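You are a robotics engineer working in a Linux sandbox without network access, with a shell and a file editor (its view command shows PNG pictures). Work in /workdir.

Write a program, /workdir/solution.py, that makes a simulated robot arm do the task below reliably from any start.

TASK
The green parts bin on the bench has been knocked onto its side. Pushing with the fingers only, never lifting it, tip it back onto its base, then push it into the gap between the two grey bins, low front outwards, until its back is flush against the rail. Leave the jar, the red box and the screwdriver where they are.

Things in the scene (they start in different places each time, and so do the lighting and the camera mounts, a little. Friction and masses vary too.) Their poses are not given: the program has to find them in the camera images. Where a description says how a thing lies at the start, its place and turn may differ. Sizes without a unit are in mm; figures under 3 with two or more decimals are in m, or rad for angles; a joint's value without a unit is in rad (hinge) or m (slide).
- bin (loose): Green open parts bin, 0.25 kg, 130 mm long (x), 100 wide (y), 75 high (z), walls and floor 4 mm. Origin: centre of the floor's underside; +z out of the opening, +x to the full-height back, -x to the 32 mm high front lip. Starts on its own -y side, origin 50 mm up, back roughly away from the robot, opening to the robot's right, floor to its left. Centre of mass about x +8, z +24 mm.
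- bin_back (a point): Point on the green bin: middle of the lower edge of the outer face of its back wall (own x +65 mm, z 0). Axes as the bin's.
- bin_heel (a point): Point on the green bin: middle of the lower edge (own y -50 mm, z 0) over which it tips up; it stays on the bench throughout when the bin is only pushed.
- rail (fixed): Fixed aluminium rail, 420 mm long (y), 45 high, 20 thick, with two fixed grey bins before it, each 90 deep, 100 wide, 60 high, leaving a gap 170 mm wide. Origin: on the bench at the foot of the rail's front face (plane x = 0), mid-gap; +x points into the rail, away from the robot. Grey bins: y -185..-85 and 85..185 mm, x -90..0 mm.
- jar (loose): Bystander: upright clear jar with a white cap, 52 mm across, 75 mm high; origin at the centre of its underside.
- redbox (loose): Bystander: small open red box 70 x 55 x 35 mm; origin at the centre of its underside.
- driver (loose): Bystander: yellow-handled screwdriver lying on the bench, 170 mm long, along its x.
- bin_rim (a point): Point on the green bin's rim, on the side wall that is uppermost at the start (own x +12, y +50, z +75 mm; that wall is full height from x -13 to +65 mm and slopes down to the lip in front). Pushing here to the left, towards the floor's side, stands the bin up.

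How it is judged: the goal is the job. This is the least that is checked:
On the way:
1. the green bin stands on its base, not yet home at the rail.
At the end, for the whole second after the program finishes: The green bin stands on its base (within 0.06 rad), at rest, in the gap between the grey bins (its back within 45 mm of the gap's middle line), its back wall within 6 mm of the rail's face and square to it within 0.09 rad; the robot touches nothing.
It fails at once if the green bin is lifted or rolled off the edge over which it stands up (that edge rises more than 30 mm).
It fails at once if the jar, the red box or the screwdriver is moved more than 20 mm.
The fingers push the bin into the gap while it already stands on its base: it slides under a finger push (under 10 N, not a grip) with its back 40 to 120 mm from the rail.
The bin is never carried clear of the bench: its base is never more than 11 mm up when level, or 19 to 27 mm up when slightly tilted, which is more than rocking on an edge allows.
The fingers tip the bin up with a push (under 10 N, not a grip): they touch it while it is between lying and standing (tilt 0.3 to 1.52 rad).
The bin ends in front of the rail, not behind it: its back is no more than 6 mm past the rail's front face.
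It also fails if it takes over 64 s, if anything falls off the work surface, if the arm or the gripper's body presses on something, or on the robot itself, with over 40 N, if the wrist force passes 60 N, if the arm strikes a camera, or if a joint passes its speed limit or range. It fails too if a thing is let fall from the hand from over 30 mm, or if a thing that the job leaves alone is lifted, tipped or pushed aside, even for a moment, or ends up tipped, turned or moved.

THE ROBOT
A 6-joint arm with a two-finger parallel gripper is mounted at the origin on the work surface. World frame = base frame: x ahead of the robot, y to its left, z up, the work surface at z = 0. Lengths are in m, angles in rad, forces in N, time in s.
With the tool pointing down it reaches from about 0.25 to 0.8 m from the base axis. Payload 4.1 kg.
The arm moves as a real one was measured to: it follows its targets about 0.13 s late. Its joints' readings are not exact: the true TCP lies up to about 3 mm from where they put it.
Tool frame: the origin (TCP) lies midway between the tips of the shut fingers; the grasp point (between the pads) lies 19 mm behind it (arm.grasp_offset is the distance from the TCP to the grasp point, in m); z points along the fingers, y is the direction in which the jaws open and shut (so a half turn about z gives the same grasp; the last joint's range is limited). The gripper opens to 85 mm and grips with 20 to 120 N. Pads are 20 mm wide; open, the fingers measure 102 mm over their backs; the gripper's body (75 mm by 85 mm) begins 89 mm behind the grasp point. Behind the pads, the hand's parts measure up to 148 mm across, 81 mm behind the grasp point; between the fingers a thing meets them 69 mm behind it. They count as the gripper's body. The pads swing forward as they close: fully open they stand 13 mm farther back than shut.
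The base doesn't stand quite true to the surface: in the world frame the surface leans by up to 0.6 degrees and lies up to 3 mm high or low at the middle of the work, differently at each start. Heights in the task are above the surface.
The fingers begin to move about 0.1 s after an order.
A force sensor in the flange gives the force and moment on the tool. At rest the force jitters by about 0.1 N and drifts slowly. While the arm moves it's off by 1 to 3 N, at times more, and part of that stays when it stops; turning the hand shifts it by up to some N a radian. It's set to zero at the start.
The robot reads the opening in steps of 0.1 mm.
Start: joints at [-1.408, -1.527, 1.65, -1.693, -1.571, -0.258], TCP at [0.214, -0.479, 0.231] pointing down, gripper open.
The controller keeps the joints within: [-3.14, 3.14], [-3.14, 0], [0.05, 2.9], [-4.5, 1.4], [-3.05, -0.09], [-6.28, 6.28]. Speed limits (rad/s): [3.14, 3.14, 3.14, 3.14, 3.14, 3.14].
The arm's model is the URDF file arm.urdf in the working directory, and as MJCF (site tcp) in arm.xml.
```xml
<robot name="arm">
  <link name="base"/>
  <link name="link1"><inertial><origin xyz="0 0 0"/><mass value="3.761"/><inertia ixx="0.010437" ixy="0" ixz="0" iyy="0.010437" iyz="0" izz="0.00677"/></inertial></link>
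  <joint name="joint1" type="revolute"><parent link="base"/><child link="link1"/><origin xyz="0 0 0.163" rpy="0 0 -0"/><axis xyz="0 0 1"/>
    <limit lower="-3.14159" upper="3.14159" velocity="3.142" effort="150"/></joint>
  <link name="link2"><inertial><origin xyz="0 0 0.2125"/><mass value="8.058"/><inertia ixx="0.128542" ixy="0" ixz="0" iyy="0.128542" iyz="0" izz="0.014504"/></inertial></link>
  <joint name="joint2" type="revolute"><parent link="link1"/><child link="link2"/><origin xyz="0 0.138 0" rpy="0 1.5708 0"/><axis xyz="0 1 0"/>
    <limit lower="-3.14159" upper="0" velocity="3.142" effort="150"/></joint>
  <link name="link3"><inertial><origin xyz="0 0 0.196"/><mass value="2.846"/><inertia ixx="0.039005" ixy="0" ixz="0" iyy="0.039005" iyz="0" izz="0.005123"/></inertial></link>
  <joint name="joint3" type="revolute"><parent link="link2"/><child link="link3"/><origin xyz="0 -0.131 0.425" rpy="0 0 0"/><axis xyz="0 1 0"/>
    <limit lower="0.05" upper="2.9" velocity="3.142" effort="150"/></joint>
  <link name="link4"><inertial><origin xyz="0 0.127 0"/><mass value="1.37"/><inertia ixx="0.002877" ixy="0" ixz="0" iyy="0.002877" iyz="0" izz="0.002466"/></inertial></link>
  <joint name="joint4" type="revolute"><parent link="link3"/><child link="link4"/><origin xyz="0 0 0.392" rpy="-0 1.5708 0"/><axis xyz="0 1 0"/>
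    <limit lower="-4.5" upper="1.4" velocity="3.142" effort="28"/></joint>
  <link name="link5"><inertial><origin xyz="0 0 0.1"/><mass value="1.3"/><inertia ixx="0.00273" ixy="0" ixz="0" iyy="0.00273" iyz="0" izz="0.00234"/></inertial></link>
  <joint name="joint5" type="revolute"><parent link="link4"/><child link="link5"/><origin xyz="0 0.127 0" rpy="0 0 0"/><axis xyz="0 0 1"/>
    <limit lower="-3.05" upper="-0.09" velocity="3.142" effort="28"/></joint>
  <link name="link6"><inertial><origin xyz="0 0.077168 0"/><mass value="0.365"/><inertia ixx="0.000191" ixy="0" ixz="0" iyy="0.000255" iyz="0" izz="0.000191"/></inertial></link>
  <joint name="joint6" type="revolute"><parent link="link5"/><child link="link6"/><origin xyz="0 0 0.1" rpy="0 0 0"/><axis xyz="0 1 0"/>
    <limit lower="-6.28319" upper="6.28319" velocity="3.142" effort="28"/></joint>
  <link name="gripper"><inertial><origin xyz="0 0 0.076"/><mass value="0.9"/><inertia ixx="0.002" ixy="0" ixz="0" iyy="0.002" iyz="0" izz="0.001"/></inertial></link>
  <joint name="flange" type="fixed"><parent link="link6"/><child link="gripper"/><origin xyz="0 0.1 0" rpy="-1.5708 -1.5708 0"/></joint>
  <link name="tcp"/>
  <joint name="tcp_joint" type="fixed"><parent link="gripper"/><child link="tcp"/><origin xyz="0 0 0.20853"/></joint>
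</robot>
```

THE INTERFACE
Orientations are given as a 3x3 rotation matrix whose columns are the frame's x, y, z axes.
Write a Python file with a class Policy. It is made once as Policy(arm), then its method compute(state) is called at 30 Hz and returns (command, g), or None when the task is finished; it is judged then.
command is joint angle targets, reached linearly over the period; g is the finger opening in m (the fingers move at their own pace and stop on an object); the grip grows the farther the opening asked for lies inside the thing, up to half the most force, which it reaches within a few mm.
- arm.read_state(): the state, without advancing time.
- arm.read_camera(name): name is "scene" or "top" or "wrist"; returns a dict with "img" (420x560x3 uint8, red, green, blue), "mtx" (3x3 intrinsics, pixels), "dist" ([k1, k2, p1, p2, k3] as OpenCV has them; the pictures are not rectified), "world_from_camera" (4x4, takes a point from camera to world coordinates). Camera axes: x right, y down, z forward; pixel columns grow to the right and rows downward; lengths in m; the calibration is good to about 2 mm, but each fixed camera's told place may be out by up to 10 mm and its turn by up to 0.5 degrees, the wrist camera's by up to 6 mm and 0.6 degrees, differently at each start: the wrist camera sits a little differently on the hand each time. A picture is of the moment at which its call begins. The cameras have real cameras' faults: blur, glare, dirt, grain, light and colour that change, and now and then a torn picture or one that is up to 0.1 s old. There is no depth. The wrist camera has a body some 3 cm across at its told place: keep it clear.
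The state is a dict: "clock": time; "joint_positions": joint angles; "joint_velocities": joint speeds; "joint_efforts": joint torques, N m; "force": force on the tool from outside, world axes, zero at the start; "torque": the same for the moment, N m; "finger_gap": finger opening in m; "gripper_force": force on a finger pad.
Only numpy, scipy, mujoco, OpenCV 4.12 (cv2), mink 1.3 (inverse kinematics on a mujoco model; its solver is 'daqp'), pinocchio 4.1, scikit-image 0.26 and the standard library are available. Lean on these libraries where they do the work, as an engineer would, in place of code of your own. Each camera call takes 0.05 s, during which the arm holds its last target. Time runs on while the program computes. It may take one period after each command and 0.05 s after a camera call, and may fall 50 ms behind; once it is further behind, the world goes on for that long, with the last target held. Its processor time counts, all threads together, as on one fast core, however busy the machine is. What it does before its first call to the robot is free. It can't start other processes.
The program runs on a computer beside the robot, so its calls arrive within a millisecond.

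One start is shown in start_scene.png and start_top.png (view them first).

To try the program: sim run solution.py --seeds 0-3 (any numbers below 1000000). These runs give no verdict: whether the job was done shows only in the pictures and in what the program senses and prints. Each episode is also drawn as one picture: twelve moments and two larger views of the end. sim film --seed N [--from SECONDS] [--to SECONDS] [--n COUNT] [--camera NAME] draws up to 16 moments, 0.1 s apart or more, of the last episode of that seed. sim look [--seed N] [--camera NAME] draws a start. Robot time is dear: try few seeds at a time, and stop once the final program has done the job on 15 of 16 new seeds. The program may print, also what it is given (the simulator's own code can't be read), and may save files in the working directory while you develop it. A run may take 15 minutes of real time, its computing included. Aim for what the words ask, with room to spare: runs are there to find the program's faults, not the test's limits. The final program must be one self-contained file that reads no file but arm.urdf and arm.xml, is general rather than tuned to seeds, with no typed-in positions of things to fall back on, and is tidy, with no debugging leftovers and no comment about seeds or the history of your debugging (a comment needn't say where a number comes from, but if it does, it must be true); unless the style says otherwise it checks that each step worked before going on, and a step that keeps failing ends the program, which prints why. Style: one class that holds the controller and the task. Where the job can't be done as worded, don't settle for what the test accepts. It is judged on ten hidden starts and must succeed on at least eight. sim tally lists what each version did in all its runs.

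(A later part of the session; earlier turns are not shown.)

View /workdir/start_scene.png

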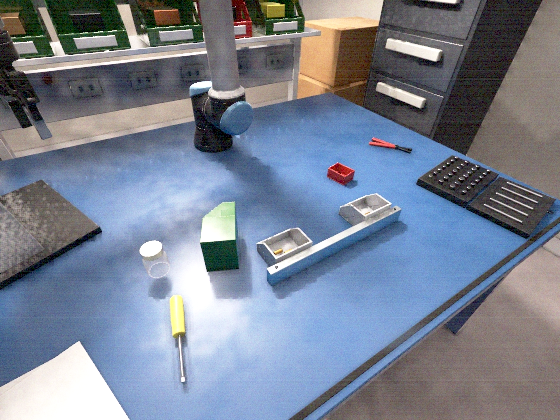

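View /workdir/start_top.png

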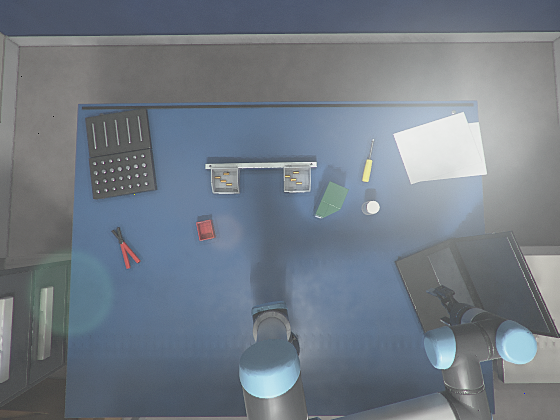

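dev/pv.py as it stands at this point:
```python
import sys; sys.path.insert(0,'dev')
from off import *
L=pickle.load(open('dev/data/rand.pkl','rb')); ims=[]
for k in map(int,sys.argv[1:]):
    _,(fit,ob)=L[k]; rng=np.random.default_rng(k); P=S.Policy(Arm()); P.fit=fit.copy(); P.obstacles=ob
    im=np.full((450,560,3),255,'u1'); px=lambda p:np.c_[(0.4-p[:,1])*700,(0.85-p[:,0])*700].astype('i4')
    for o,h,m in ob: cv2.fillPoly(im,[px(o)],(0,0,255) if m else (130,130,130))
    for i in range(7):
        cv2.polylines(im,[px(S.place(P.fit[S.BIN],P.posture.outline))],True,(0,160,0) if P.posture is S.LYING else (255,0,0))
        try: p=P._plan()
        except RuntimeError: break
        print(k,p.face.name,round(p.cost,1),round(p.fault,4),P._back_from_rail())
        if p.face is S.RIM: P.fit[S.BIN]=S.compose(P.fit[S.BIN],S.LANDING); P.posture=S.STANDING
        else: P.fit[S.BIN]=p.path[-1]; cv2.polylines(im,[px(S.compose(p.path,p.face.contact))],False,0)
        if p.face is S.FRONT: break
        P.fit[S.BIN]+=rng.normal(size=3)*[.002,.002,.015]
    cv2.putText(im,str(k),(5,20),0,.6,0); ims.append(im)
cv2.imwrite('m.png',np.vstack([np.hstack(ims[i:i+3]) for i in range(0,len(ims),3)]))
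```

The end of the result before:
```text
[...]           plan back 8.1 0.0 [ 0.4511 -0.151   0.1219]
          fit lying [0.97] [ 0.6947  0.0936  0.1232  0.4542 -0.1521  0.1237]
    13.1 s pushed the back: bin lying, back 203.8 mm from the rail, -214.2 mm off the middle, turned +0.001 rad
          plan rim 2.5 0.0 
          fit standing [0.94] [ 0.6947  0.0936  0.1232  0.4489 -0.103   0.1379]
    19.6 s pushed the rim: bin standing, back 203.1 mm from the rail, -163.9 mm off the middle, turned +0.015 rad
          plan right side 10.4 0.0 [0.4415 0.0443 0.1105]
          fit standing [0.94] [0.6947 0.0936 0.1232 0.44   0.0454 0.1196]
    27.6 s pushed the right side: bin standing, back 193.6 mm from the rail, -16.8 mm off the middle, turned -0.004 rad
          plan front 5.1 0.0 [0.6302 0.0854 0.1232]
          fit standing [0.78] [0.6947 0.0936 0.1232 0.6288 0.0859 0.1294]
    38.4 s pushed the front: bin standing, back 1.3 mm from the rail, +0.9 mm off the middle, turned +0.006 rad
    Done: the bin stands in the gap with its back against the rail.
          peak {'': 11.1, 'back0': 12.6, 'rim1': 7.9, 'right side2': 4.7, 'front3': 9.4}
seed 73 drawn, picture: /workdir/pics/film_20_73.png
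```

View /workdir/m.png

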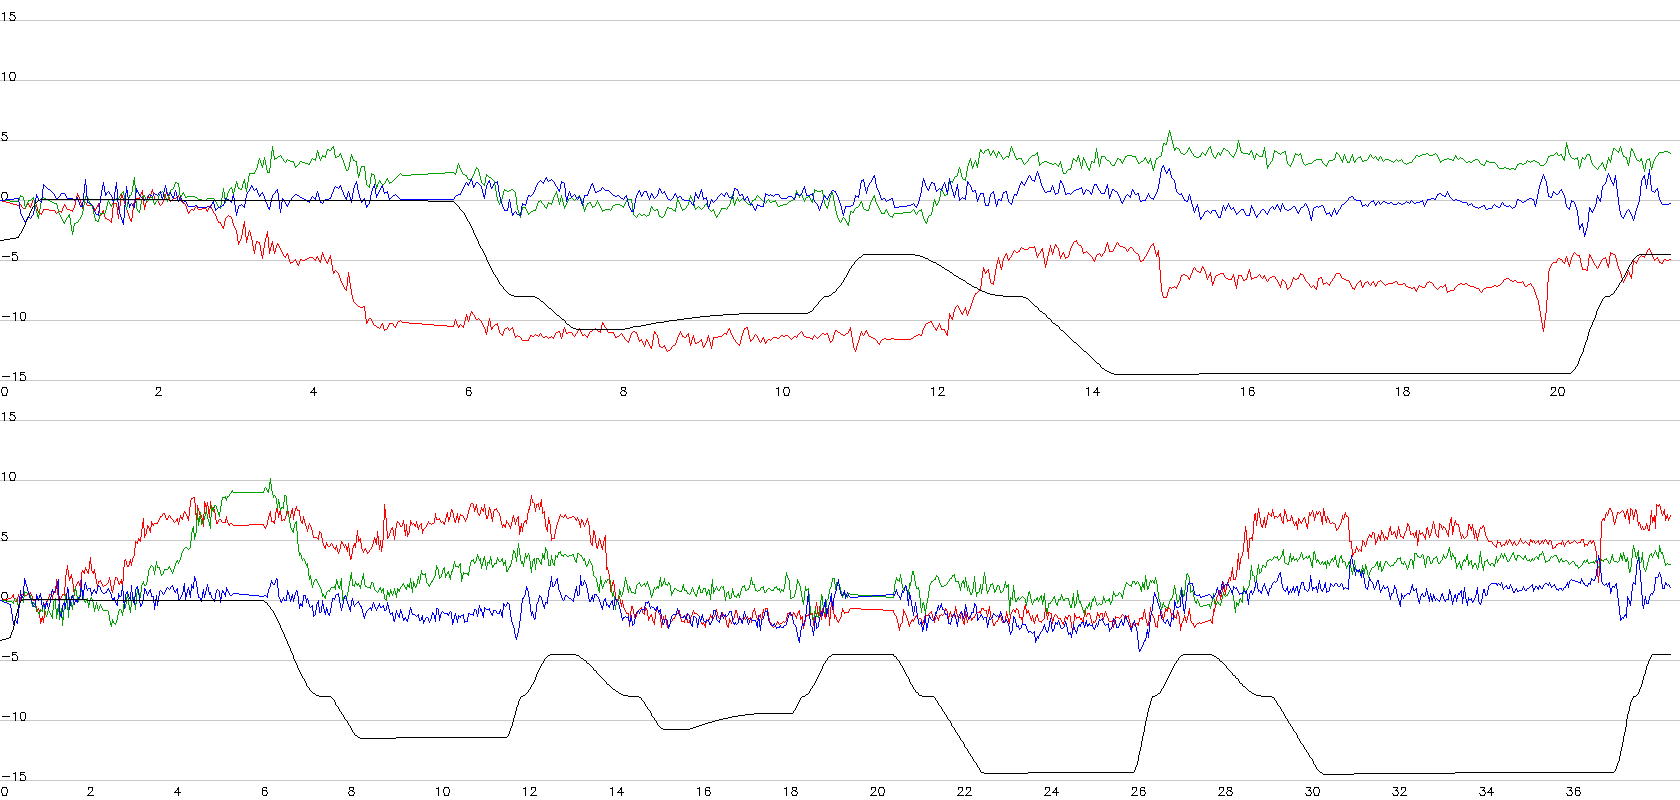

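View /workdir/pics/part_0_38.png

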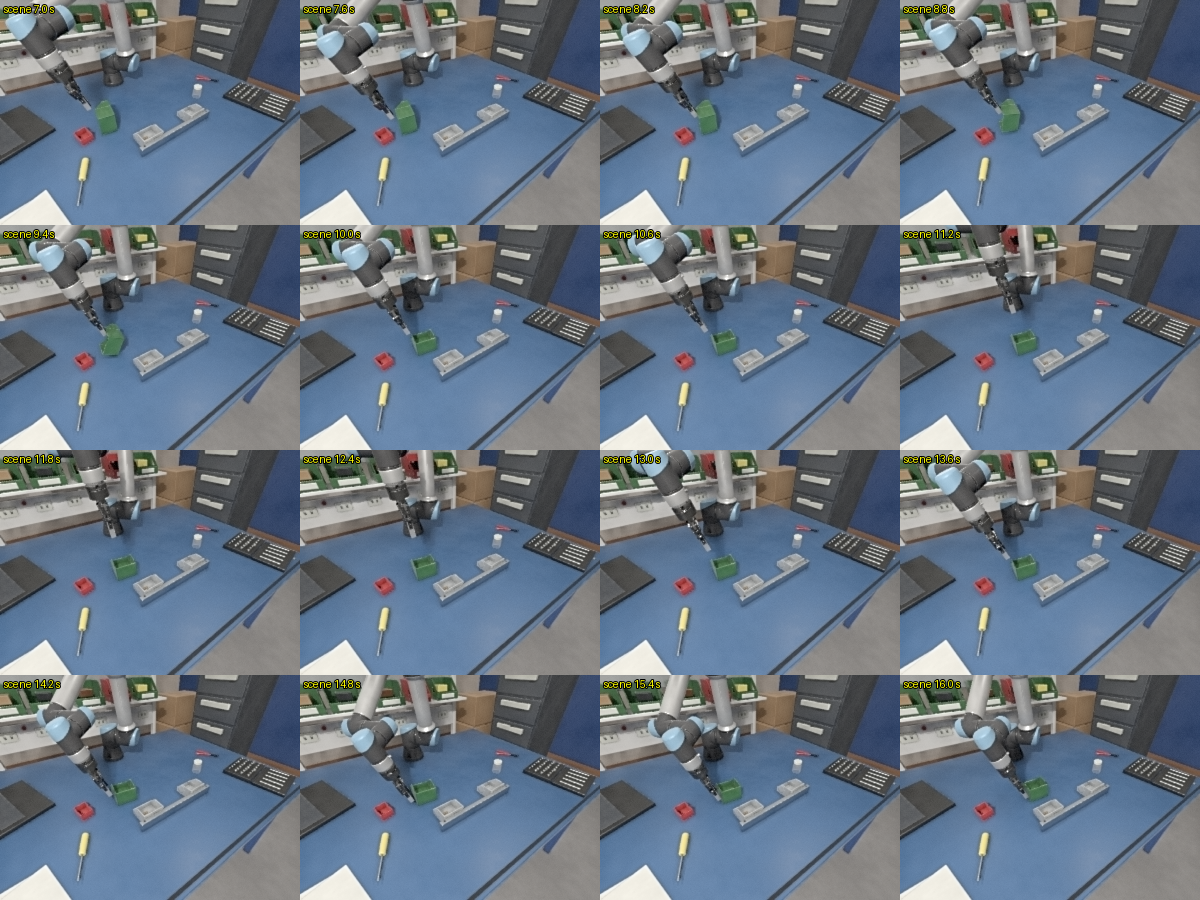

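```bash
cd /workdir; sed "s#L=pickle.load(open('dev/data/rand.pkl','rb'))#L=list(enumerate(pickle.load(open('dev/data/layouts.pkl','rb'))))#" dev/pv.py > dev/pv2.py; OMP_NUM_THREADS=1 python dev/pv2.py 44 58 65; cat solution.py; awk 'length>115' solution.py
```

View /workdir/m.png

```text
44 rim 10.8 0.003 [-0.1591  0.0383 -0.5679]
44 right side 32.5 0.0103 [-0.1292  0.0806 -0.563 ]
44 left side 10.7 0.0 [-0.1019  0.1802 -0.3328]
44 front 4.6 0.0 [-0.1334  0.0036  0.0418]
58 rim 11.3 0.0022 [-0.1589 -0.2488 -0.5565]
58 back 18.3 0.0024 [-0.1348 -0.208  -0.5882]
58 right side 10.2 0.0 [-0.1831 -0.1917 -0.6861]
58 front 4.5 0.0 [-0.1056 -0.0065 -0.0601]
65 back 7.5 0.0 [-0.0536  0.0365 -0.0864]
65 back 6.9 0.0 [-0.1838  0.0522 -0.2158]
65 rim 5.3 0.0017 [-0.2016  0.0444 -0.3307]
65 front 9.9 0.0024 [-0.1856  0.0908 -0.3496]
"""Stand the green parts bin up and push it home between the two grey bins.

The program locates everything by fitting models to the pictures, then repeats: plan, make
one push, look again. The bin is slid with two spread fingertips against one face, along arcs
gentle enough for it to follow the hand. If there is no room to tip it where it lies, it is
first slid clear.

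Units are m, rad, N and s. A pose is (x, y, yaw) on the bench. A hand pose is (x, y, z, yaw,
tilt) of the TCP, where a positive tilt swings the fingertips towards the camera's side.
"""
from collections import namedtuple
from types import SimpleNamespace

import cv2
import mink
import mujoco
import numpy as np
from scipy.optimize import differential_evolution, least_squares
from scipy.spatial import ConvexHull
from scipy.spatial.transform import Rotation

RATE = 30
TIME_LIMIT = 64.0
ACTION_TIME = 11.0      # must be left before another push is begun
MAX_TIPS = 3
MAX_UPSETS = 3          # pushes that were blocked or did not leave the bin where planned


def rectangle(x0, x1, y0, y1):
    return np.array([[x0, y0], [x1, y0], [x1, y1], [x0, y1]])


def disc(radius):
    turn = np.linspace(0, 2 * np.pi, 24, endpoint=False)
    return radius * np.c_[np.cos(turn), np.sin(turn)]


def raised(outline, height):
    return np.c_[outline, np.full(len(outline), height)]


def bin_corners(length, width, height, lip, shoulder):
    """Corners of a standing parts bin: six around the rim, then four around the floor."""
    x, y = length / 2, width / 2
    side = [(-x, lip), (shoulder, height), (x, height)]
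    rim = [(u, -y, z) for u, z in side] + [(u, y, z) for u, z in side[::-1]]
    return np.vstack([rim, raised(rectangle(-x, x, -y, y), 0.0)])


def place(pose, points):
    """Points (n, 2 or 3) given in the frames of poses (..., 3), in the outer frame."""
    pose = np.asarray(pose)[..., None, :]
    cos, sin = np.cos(pose[..., 2]), np.sin(pose[..., 2])
    x = pose[..., 0] + cos * points[:, 0] - sin * points[:, 1]
    y = pose[..., 1] + sin * points[:, 0] + cos * points[:, 1]
    return np.stack([x, y] + [z + 0 * x for z in points.T[2:]], axis=-1)


def compose(a, b):
    """Pose b, given in the frame of pose a, in the outer frame."""
    a, b = np.asarray(a), np.asarray(b)
    cos, sin = np.cos(a[..., 2]), np.sin(a[..., 2])
    return np.stack([a[..., 0] + cos * b[..., 0] - sin * b[..., 1],
                     a[..., 1] + sin * b[..., 0] + cos * b[..., 1],
                     a[..., 2] + b[..., 2]], axis=-1)


def relative(a, b):
    """Pose b in the frame of pose a."""
    a = np.asarray(a)
    return compose(a * [0, 0, -1], b - a * [1, 1, 0])


def arc(twist):
    """The pose reached by a steady motion (forward, sideways, turn) in the moving frame."""
    half = twist[..., 2:] / 2
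    chord = twist * np.sinc(half / np.pi)
    return compose(half * [0, 0, 1], np.concatenate([chord[..., :2], half], axis=-1))


def twist_to(pose):
    """The steady motion that reaches a pose: the inverse of arc."""
    half = pose[..., 2:] / 2
    chord = relative(half * [0, 0, 1], pose)[..., :2]
    return np.concatenate([chord / np.sinc(half / np.pi), 2 * half], axis=-1)


def brush(size):
    return cv2.getStructuringElement(cv2.MORPH_ELLIPSE, (size, size))


def stations(points):
    """The distance travelled up to each point of a path."""
    return np.r_[0, np.cumsum(np.linalg.norm(np.diff(points, axis=0), axis=1))]


def along(outline, step):
    """Points at most a step apart around a closed outline."""
    return np.vstack([np.linspace(a, b, int(np.linalg.norm(b - a) / step) + 1, endpoint=False)
                      for a, b in zip(outline, np.roll(outline, -1, axis=0))])


# The things, each in its own frame. The lying bin's frame is at its heel, x towards its back.
# A solid's first `crown` corners outline its top; `span` joins two corners across an opening.
Solid = namedtuple("Solid", "corners crown span colour")
LYING_OUTLINE = np.array([[-.065, -.032], [-.013, -.075], [.065, -.075], [.065, 0], [-.065, 0]])
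GREY_CORNERS = bin_corners(.090, .100, .060, .026, -.009)
RAIL_OUTLINE = rectangle(0, .020, -.210, .210)
GREY_OUTLINES = [rectangle(-.090, 0, y - .050, y + .050) for y in (-.135, .135)]
RAIL_SOLIDS = [Solid(raised(RAIL_OUTLINE, .045), 4, None, "pale")] + [
    Solid(GREY_CORNERS + [-.045, y, 0], 6, {1, 4}, "pale") for y in (-.135, .135)]
JAR_OUTLINE = disc(.026)
REDBOX_OUTLINE = rectangle(-.035, .035, -.0275, .0275)
HANDLE_OUTLINE = rectangle(-.045, .045, -.013, .013)
SHAFT_OUTLINE = rectangle(.045, .130, -.004, .004)

Posture = namedtuple("Posture", "name solid outline mass_centre seen_height")
LYING = Posture("lying", Solid(np.vstack([raised(LYING_OUTLINE, z) for z in (.100, 0)]), 5,
                               {1, 6}, "greenish"), LYING_OUTLINE, (.008, -.024, 0), .100)
STANDING = Posture("standing", Solid(bin_corners(.130, .100, .075, .032, -.013), 6, {1, 4}, "greenish"),
                   rectangle(-.065, .065, -.050, .050), (.008, 0, 0), .045)
BIN_BACK = (.065, 0, 0)
LANDING = (0, .050, 0)      # the standing bin's pose in the frame of the lying one

# Where the fingertips push: a pose on the bin facing along the push, the distance of each
# finger from it, the height of contact, and the tilt that keeps the knuckles off the bin.
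Face = namedtuple("Face", "name contact spread height tilt")
FLOOR = Face("floor", (.005, 0, -np.pi / 2), .042, .030, .44)
LYING_BACK = Face("back", (.065, -.034, np.pi), .025, .074, .14)
RIM = Face("rim", (.014, -.075, np.pi / 2), .014, .087, .30)
FRONT = Face("front", (-.065, 0, 0), .036, .018, .17)
LEFT = Face("left side", (.005, .050, -np.pi / 2), .042, .024, .35)
RIGHT = Face("right side", (.005, -.050, np.pi / 2), .042, .024, .35)
BACK = Face("back", (.065, 0, np.pi), .036, .059, .14)

# Sequences of faces worth trying: before tipping, and before the last push on the front.
CLEARING_ROUTES = [[], [LYING_BACK], [FLOOR], [LYING_BACK, FLOOR], [FLOOR, LYING_BACK]]
LINING_UP_ROUTES = [[], [LEFT], [RIGHT], [BACK], [LEFT, RIGHT], [RIGHT, LEFT],
                    [BACK, LEFT], [BACK, RIGHT], [LEFT, BACK], [RIGHT, BACK]]

# Pushing
FRICTION_RADIUS = .075      # ratio of the moment that spins the bin to the force that slides it
MAX_DRIFT = .25             # sideways per forward motion that the fingers' friction holds
STEER_SHARE = .7            # share of the finger spread that the line of force may use
STANDOFF = .013
CLEARANCE = .014            # wanted around fixed things
BYSTANDER_MARGIN = .012     # wanted on top of that around loose ones
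PUSH_COST = 4.0             # plans are compared in seconds
PUSH_SPEED = .06
CLIMB = .011                # slope at which the fingers rise, so as not to drag the bin down
CREEP_SPEED = .0035
CREEP_RANGE = .008
SEATED_FORCE = 2.2
BLOCKED_FORCE = 8.0
STRAY_LIMITS = (.025, .025, .25)
NEARLY_HOME_LIMITS = (.020, .025, .12)
HOME_LIMITS = (.004, .030, .05)
TIP_ANGLE = .62             # the bin balances at atan(24 / 50) = 0.45

# The hand
OPEN = .085
PAD_HALF_WIDTH = .010
FINGER_THICKNESS = .0085
OPEN_SETBACK = .013
WRIST_LENGTH = .3085
WRIST_REACH = (.27, .82)
TRAVEL_HEIGHT = .14
HAND_BOXES = [np.vstack([raised(rectangle(-x, x, side * y0, side * y1), z) for z in (z0, z1)])
              for x, y0, y1, z0, z1 in [(.017, .035, .060, -.008, -.06), (.022, .025, .085, -.06, -.12)]
              for side in (-1, 1)]

# The part of the bench that is searched and planned on, and the cell sizes of its maps
AREA_LOW, AREA_HIGH = np.array([.20, -.56]), np.array([.96, .52])
SEARCH_CELL, PLAN_CELL = .004, .002

# What the model fit adjusts, and how far each figure may be expected to move
RAIL, BIN, BENCH = slice(0, 3), slice(3, 6), slice(6, 9)
CAMERAS = {"top": slice(9, 15), "scene": slice(15, 21), "wrist": slice(21, 27)}
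PRIOR = np.r_[[1.0] * 6, .002, .005, .005, ([.006] * 3 + [.005] * 3) * 2, [.004] * 3, [.006] * 3]
MIN_SUPPORT = .45           # share of a model's edges that must show in the pictures
SURE_SUPPORT = .75          # share above which no other fit needs trying
MIN_CONTRAST = .04          # of a bystander against its surroundings, in log colour

Plan = namedtuple("Plan", "face path cost fault")


class Policy:
    def __init__(self, arm):
        self.arm = arm
        self.kinematics = mink.Configuration(mujoco.MjModel.from_xml_path("arm.xml"))
        self.tcp_task = mink.FrameTask("tcp", "site", position_cost=1.0, orientation_cost=1.0)
        self.fit = np.zeros(len(PRIOR))
        self.posture = LYING
        self.obstacles = []
        self.distance_maps = {}
        self.state = arm.read_state()
        self.joints = np.array(self.state["joint_positions"])
        self.opening = OPEN
        tcp = self._tcp(self.joints)
        self.hand = np.r_[tcp[:3, 3], np.arctan2(tcp[1, 0], tcp[0, 0]), 0.0]
        self.steps = self._job()

    def compute(self, state):
        self.state = state
        try:
            next(self.steps)
        except StopIteration:
            return None
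        except RuntimeError as reason:
            print(f"Stopped at {state['clock']:.1f} s: {reason}")
            return None
        return self.joints, self.opening

    # ------------------------------------------------------------------ the task

    def _job(self):
        yield from self._survey()
        tips = upsets = 0
        while True:
            plan = self._plan()
            if self.state["clock"] > TIME_LIMIT - ACTION_TIME:
                raise RuntimeError("there is no time left for another push")
            if plan.face is RIM:
                yield from self._tip(extra_angle=.15 * tips)
                yield from self._look_at_bin(STANDING, compose(self.fit[BIN], LANDING))
                self._report("pushed the rim")
                tips += 1
                if self.posture is LYING and tips >= MAX_TIPS:
                    raise RuntimeError("the bin does not tip onto its base")
                continue
            completed = yield from self._push(plan)
            yield from self._look_at_bin(self.posture, plan.path[-1])
            self._report(f"pushed the {plan.face.name}" + ("" if completed else " (not as planned)"))
            if plan.face is FRONT and completed and self._is_within(HOME_LIMITS):
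                print("Done: the bin stands in the gap with its back against the rail.")
                return
            strayed = np.any(np.abs(relative(plan.path[-1], self.fit[BIN])) > STRAY_LIMITS)
            if plan.face is FRONT or strayed or not completed:
                upsets += 1
            if upsets >= MAX_UPSETS:
                raise RuntimeError("the pushes keep failing to put the bin where it should go")

    def _back_from_rail(self):
        return relative(self.fit[RAIL], compose(self.fit[BIN], BIN_BACK))

    def _is_within(self, limits):
        """Whether the bin stands that near to its place at the rail."""
        return self.posture is STANDING and np.all(np.abs(self._back_from_rail()) < limits)

    def _report(self, event):
        x, y, yaw = self._back_from_rail()
        print(f"{self.state['clock']:4.1f} s {event}: bin {self.posture.name}, back {-x * 1e3:.1f} mm "
              f"from the rail, {y * 1e3:+.1f} mm off the middle, turned {yaw:+.3f} rad")

    def _survey(self):
        """Find everything, and correct the cameras' told places against each other."""
        views = [self._view("top", shots=2), self._view("scene", shots=2)]
        yield from self._move(self.hand + [0, 0, .07, 0, 0])
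        for side, camera_height in [(-1, .50), (1, .56)]:
            self.fit[:] = 0
            self.fit[RAIL], _ = self._search(self._bench_map(views, "pale", .050),
                                             [RAIL_OUTLINE, *GREY_OUTLINES], np.arange(-.4, .41, .04))
            self.fit[BIN] = self._search_bin(views, np.arange(-1.2, 1.21, .08))
            gap = compose(self.fit[RAIL], (-.050, 0, 0))
            for yaw, towards_gap in [(side, 0), (0, .75), (-side, .25)]:
                target = self.fit[BIN] + towards_gap * (gap - self.fit[BIN])
                yield from self._hover(target, yaw, camera_height)
                views.append(self._view("wrist"))
            if min(self._refine(views, slice(None), [BIN, RAIL])) > MIN_SUPPORT:
                self._map_obstacles(views)
                self._report("surveyed")
                return
        raise RuntimeError("the bin and the rail cannot both be made out in the pictures")

    def _look_at_bin(self, posture, pose):
        """Measure the bin, expected in this posture and pose; from other sides if need be."""
        self.opening = OPEN
        turn = -np.copysign(.8, self.hand[3])
        for attempt in range(3):
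            yield from self._hover(pose, self.hand[3] + turn * (attempt > 0), .41 + .05 * attempt)
            if self._locate_bin([self._view("wrist"), self._view("scene")], posture, pose):
                return
        raise RuntimeError("the bin cannot be made out in the pictures")

    def _push(self, plan):
        """Slide the bin along a plan's path. Returns whether the forces felt were as expected."""
        face, path = plan.face, plan.path
        if face is FRONT:
            path = np.vstack([path[:-1], compose(path[-1], (-CREEP_RANGE, 0, 0))])
        contacts = compose(path, face.contact)
        contacts = np.vstack([compose(contacts[0], (-STANDOFF, 0, 0)), contacts])
        hands = self._hand_poses(face, contacts, face.height + CLIMB * stations(contacts[:, :2]))
        completed = yield from self._approach(face, hands[0])
        if completed:
            completed = yield from self._follow(hands, PUSH_SPEED, BLOCKED_FORCE)
        if completed and face is FRONT:
            completed = yield from self._creep(contacts[-1, 2])
        yield from self._withdraw()
        return completed

    def _tip(self, extra_angle):
        """Push the rim along its arc about the heel until the bin is past its balance."""
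        angle = np.linspace(0, TIP_ANGLE + extra_angle, 12)
        across = -RIM.contact[1]
        advance = across * (1 - np.cos(angle)) + RIM.height * np.sin(angle)
        height = across * np.sin(angle) + RIM.height * np.cos(angle)
        steps = np.outer(np.r_[-STANDOFF, advance], [1, 0, 0])
        contacts = compose(compose(self.fit[BIN], RIM.contact), steps)
        hands = self._hand_poses(RIM, contacts, np.r_[RIM.height, height])
        if (yield from self._approach(RIM, hands[0])):
            yield from self._follow(hands, .7 * PUSH_SPEED, BLOCKED_FORCE)
< truncated lines 324-511 >
...ring(face)
        centres = compose(compose(poses, frame), arc(stroke * np.linspace(0, 1, samples)[:, None, None]))
        return compose(centres, relative(frame, np.zeros(3)))

    def _rollout(self, route, choices, samples=16):
        """Play a route through for columns of choices. Returns paths, costs and faults."""
        rail, count = self.fit[RAIL], choices.shape[1]
        poses = np.tile(self.fit[BIN], (count, 1))
        outline = along(self.posture.outline, .012)
        wanted = min(CLEARANCE, self._room(self.fit[BIN], outline) - PLAN_CELL / 2)
        lane = max(.20, abs(relative(rail, self.fit[BIN])[1]) + .07)
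        paths, cost, fault = [], np.zeros(count), np.zeros(count)
        for i, face in enumerate(route):
            length, drift, steer = choices[3 * i:3 * i + 3]
            path = self._sweep(face, poses, self._stroke(face, length, drift, steer), samples)
            cost += PUSH_COST + length * (1 + drift ** 2 / MAX_DRIFT ** 2 / 4 + steer ** 2 / 4) / PUSH_SPEED / 2
            if face is FRONT:
                depth, offset = choices[-2:]
                home = compose(rail, np.c_[np.full(count, -BIN_BACK[0]), offset, np.zeros(count)])
                mouth = compose(home, np.outer(depth, [-1, 0, 0]))
                frame, _, _ = self._steering(face)
                stroke = twist_to(relative(compose(path[-1], frame), compose(mouth, frame)))
                path = np.concatenate([path, self._sweep(face, path[-1], stroke, samples)[1:]])
                fault += self._slip_fault(face, stroke)
                cost += (np.abs(stroke[:, 0]) + depth / 2) / PUSH_SPEED / 2 + (offset / .010) ** 2
            room = self._room(path, outline)
            fault += (wanted - room.min(axis=0)).clip(0) + self._hand_fault(face, path).max(axis=0)
            fault += (np.abs(relative(rail, path[-1])[:, 1]) - lane).clip(0)
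            cost += 60 * (2 * CLEARANCE - room).clip(0).mean(axis=0)
            poses = path[-1]
            paths.append(np.concatenate([path, home[None]]) if face is FRONT else path)
        if self.posture is LYING:
            landed = compose(poses, LANDING)
            x, y, yaw = relative(rail, compose(landed, BIN_BACK)).T
            room = self._room(landed, along(STANDING.outline, .012))
            fault += (1.3 * CLEARANCE - room).clip(0) + (x + .130).clip(0)
            fault += self._hand_fault(RIM, poses) + self._hand_fault(FRONT, compose(landed, (-.010, 0, 0)))
            cost += 15 * np.abs(y) + 4 * np.abs(yaw) + 40 * (x + .170).clip(0) + 10 * (-x - .230).clip(0)
            cost += 100 * (2 * CLEARANCE - room).clip(0)
        return paths, cost, fault

    def _optimise(self, route):
        """The best plan that pushes these faces in turn, reduced to its first push."""
        def objective(choices):
            _, cost, fault = self._rollout(route, choices)
            return cost + 1500 * fault

        bounds = [bound for face in route for bound in
                  [(0 if face is FRONT else .015, .2 if face is FRONT else .4), (-MAX_DRIFT, MAX_DRIFT), (-1, 1)]]
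        if FRONT in route:
            bounds += [(.016, .120), (-.025, .025)]
        best = np.zeros(0)
        if bounds:
            best = differential_evolution(objective, bounds, popsize=8, maxiter=15 + 4 * len(bounds), tol=.005,
                                          recombination=.9, vectorized=True, updating="deferred",
                                          polish=False, rng=0).x
        paths, cost, fault = self._rollout(route, best[:, None], samples=32)
        face, path = (route[0], paths[0][:, 0]) if route else (RIM, None)
        return Plan(face, path, cost[0] + 1500 * fault[0], fault[0])

    def _plan(self):
        """The next push: the first of the shortest sequence that has room and holds the bin."""
        if self._is_within(NEARLY_HOME_LIMITS):
            home = compose(self.fit[RAIL], (-BIN_BACK[0], self._back_from_rail()[1], 0))
            return Plan(FRONT, np.array([self.fit[BIN], home]), PUSH_COST, 0.0)
        routes = CLEARING_ROUTES if self.posture is LYING else [r + [FRONT] for r in LINING_UP_ROUTES]
        plans = []
        for length in sorted({len(route) for route in routes}):
            plans += [self._optimise(route) for route in routes if len(route) == length]
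            best = min(plans, key=lambda plan: plan.cost)
            if best.fault < CLEARANCE / 4:
                break
        if best.fault > CLEARANCE:
            raise RuntimeError(f"no way was found to push the {self.posture.name} bin past the other things")
        return best

    # ------------------------------------------------------------------ vision

    def _view(self, name, shots=1):
        """An undistorted picture, as maps of how green, pale, white, red and yellow it is."""
        frames = [self.arm.read_camera(name) for _ in range(shots)]
        frame = frames[0]
        image = np.mean([f["img"] for f in frames], axis=0, dtype=np.float32)
        matrix = np.array(frame["mtx"])
        image = cv2.undistort(image, matrix, np.array(frame["dist"]))
        usable = cv2.undistort(np.full(image.shape[:2], 255, np.uint8), matrix, np.array(frame["dist"])) // 255
        red, green, blue = cv2.split(np.log(cv2.GaussianBlur(image, (0, 0), .8) + 20))
        view = SimpleNamespace(
            name=name, matrix=matrix, told=np.array(frame["world_from_camera"]), slopes={},
            green=(green - np.maximum(red, blue)).clip(-.03),
            greenish=1.5 * green - blue - .5 * red, pale=red - .5 * blue,
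            white=np.minimum(red, blue) - .5 * np.abs(red - blue), red=(red - green).clip(0),
            yellow=(np.minimum(red, green) - blue).clip(0))
        if name == "wrist":
            camera_from_tool = np.linalg.inv(view.told) @ self._tcp(self.state["joint_positions"])
            for box in HAND_BOXES:
                corners = (box @ camera_from_tool[:3, :3].T + camera_from_tool[:3, 3]) @ matrix.T
                cv2.fillConvexPoly(usable, cv2.convexHull((corners[:, :2] / corners[:, 2:]).astype(np.int32)), 0)
        view.usable = cv2.erode(usable, brush(7), borderValue=0)
        for colour in ("greenish", "pale"):
            view.slopes[colour] = np.dstack([cv2.Sobel(getattr(view, colour), -1, *axis, scale=1 / 8)
                                             for axis in ((1, 0), (0, 1))])
        return view

    @staticmethod
    def _bench_height(fit, points):
        height, lean_x, lean_y = fit[BENCH]
        return height + (points[..., :2] - (AREA_LOW + AREA_HIGH) / 2) @ [lean_x, lean_y]

    def _project(self, view, points, fit):
        """Pixels of points given over the bench, with the fit's correction of the camera."""
        shift, turn = np.split(fit[CAMERAS[view.name]], 2)
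        points = points + np.outer(self._bench_height(fit, points), [0, 0, 1])
        seen = ((points - view.told[:3, 3]) @ view.told[:3, :3] - shift) @ cv2.Rodrigues(turn)[0]
        pixels = seen @ view.matrix.T
        return pixels[:, :2] / pixels[:, 2:]

    def _bench_map(self, views, colour, height):
        """The views' local contrast in a colour, laid onto a level plane and averaged."""
        size = self._draw([], SEARCH_CELL).shape[::-1]
        patch = rectangle(.4, .7, -.15, .15)
        total, weight = 0.0, .1
        for view in views:
            warp, _ = cv2.findHomography(self._project(view, raised(patch, height), self.fit),
                                         (patch - AREA_LOW) / SEARCH_CELL)
            usable = cv2.warpPerspective(view.usable, warp, size).astype(np.float32)
            values = cv2.warpPerspective(getattr(view, colour), warp, size) * usable
            background = cv2.blur(values, (61, 61)) / (cv2.blur(usable, (61, 61)) + 1e-3)
            total, weight = total + (values - background) * usable, weight + usable
        return total / weight

    def _search(self, image, outlines, yaws, taken=(), sectors=1):
        """The pose at which a shape stands out most in a bench map, and by how much.

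        It is compared with the brightest sector of a ring around it: several sectors tell
        a small patch from the corner of a large one.
        """
        barred = cv2.dilate(self._draw(taken, SEARCH_CELL), brush(11), borderValue=1) > 0
        radius = int(max(np.linalg.norm(outline, axis=1).max() for outline in outlines) / SEARCH_CELL) + 6
        bearing = np.arctan2(*np.mgrid[-radius:radius + 1, -radius:radius + 1])
        sector = np.floor(bearing / (2 * np.pi) * sectors) % sectors
        best = (None, -np.inf)
        for yaw in yaws:
            origin = np.r_[AREA_LOW + radius * SEARCH_CELL, yaw]
            shape = self._draw([place(origin, outline) for outline in outlines], SEARCH_CELL)
            shape = shape[:2 * radius + 1, :2 * radius + 1]
            ring = cv2.dilate(shape, brush(9)) - shape
            pieces = [ring * (sector == k) for k in range(sectors)]
            score = np.min([cv2.filter2D(image, -1, shape / shape.sum() - p / p.sum()) for p in pieces], axis=0)
            score[barred] = -1
            _, contrast, _, cell = cv2.minMaxLoc(score)
            if contrast > best[1]:
                best = np.r_[AREA_LOW + np.array(cell) * SEARCH_CELL, yaw], contrast
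        return best

    def _search_bin(self, views, yaws):
        image = self._bench_map(views, "green", self.posture.seen_height)
        return self._search(image, [self.posture.outline], yaws)[0]

    def _locate_bin(self, views, posture, pose):
        """Fit the bin where it is expected, else search for it. Returns whether it fits."""
        best = (0.0, posture, pose)
        for self.posture, start in [(posture, pose), (STANDING, None), (LYING, None)]:
            if start is None:
                start = self._search_bin(views[:1], pose[2] + np.arange(-.72, .73, .08))
            self.fit[BIN] = start
            support, = self._refine(views, BIN, [BIN])
            if self.posture is not posture:
                support -= .1
            if support > best[0]:
                best = (support, self.posture, self.fit[BIN].copy())
            if support > SURE_SUPPORT:
                break
        support, self.posture, self.fit[BIN] = best
        return support > MIN_SUPPORT

    def _edge_samples(self, view, solid, part, others):
        """Points on a solid's crown and silhouette that show in a view: points, pixels, normals."""
        corners = self._project(view, place(self.fit[part], solid.corners), self.fit)
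        crown, hull = list(range(solid.crown)), list(ConvexHull(corners).vertices)
        edges = {}
        for loop in (crown, hull):
            sense = np.sign(cv2.contourArea(corners[loop].astype(np.float32), oriented=True))
            for a, b in zip(loop, loop[1:] + loop[:1]):
                if {a, b} != solid.span:
                    edges[frozenset((a, b))] = (a, b) if sense > 0 else (b, a)
        points, normals = [], []
        for a, b in edges.values():
            run = corners[b] - corners[a]
            length = np.linalg.norm(run)
            for distance in np.arange(3, length - 2, 4):
                points.append(solid.corners[a] + (solid.corners[b] - solid.corners[a]) * distance / length)
                normals.append([run[1] / length, -run[0] / length])
        points, normals = np.array(points), np.array(normals)
        pixels = self._project(view, place(self.fit[part], points), self.fit)
        keep = self._sample(view.usable, pixels[None])[0] > 0
        for other, other_part in others:
            outline = self._project(view, place(self.fit[other_part], other.corners), self.fit)
            sides = ConvexHull(outline).equations
            covered = (pixels @ sides[:, :2].T + sides[:, 2]).max(axis=1) < 2
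            keep &= ~covered | (points[:, 2] > other.corners[:, 2].max()) & (part == BIN)
        return points[keep], pixels[keep], normals[keep]

    @staticmethod
    def _sample(image, pixels):
        return cv2.remap(image, pixels.astype(np.float32), None, cv2.INTER_LINEAR)

    def _match_edges(self, view, part, shift_range, window):
        """Pair a thing's model edges with edges in a view: first all together, then one by one."""
        solids = [(self.posture.solid, BIN)] + [(solid, RAIL) for solid in RAIL_SOLIDS]
        own = [solid for solid, owner in solids if owner == part]
        samples = [self._edge_samples(view, solid, part, [s for s in solids if s[0] is not solid]) for solid in own]
        points, pixels, normals = (np.vstack(column) for column in zip(*samples))
        if len(points) < 10:
            return None

        def fall(offsets):
            return -np.einsum("kni,ni->kn", self._sample(view.slopes[own[0].colour], pixels + offsets), normals)

        shifts = np.mgrid[-shift_range:shift_range + 1:2, -shift_range:shift_range + 1:2].reshape(2, -1).T
        pixels = pixels + shifts[fall(shifts[:, None]).clip(0, .05).sum(axis=1).argmax()]
        steps = np.arange(-window, window + .01, .25)
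        profiles = fall(steps[:, None, None] * normals)
        peak = profiles.argmax(axis=0)
        weight = (profiles.max(axis=0) / .04 - .2).clip(0, 1) * (peak > 0) * (peak < len(steps) - 1)
        return SimpleNamespace(view=view, part=part, points=points, normals=normals, weight=weight,
                               found=pixels + steps[peak, None] * normals)

    def _edge_errors(self, match, fit):
        pixels = self._project(match.view, place(fit[match.part], match.points), fit)
        return np.sum((pixels - match.found) * match.normals, axis=1)

    def _refine(self, views, free, parts):
        """Adjust the free figures of the fit to the edges seen. Returns each thing's support."""
        def residuals(values):
            fit = self.fit.copy()
            fit[free] = values
            errors = np.concatenate([self._edge_errors(m, fit) * m.weight for m in matches])
            return np.r_[.4 * errors / (1 + (errors / 2) ** 2) ** .25, (fit / PRIOR)[free]]

        for shift_range, window in [(20, 5), (8, 4), (2, 3), (0, 2.5)]:
            matches = [self._match_edges(view, part, shift_range // (1 if view.name == "wrist" else 2), window)
                       for view in views for part in parts]
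            matches = [match for match in matches if match]
            if {match.part.start for match in matches} != {part.start for part in parts}:
                return [0.0] * len(parts)
            self.fit[free] = least_squares(residuals, self.fit[free], x_scale="jac", max_nfev=5).x
        return [np.concatenate([(np.abs(self._edge_errors(m, self.fit)) < 1.5) & (m.weight > .2)
                                for m in matches if m.part == part]).mean() for part in parts]
        yield from self._follow([self.hand - np.copysign(.008, tilt) * np.r_[np.cos(yaw), np.sin(yaw), 0, 0, 0]], .1)
        samples = [self._edge_samples(view, solid, part, [s for s in solids if s[0] is not solid]) for solid in own]
```

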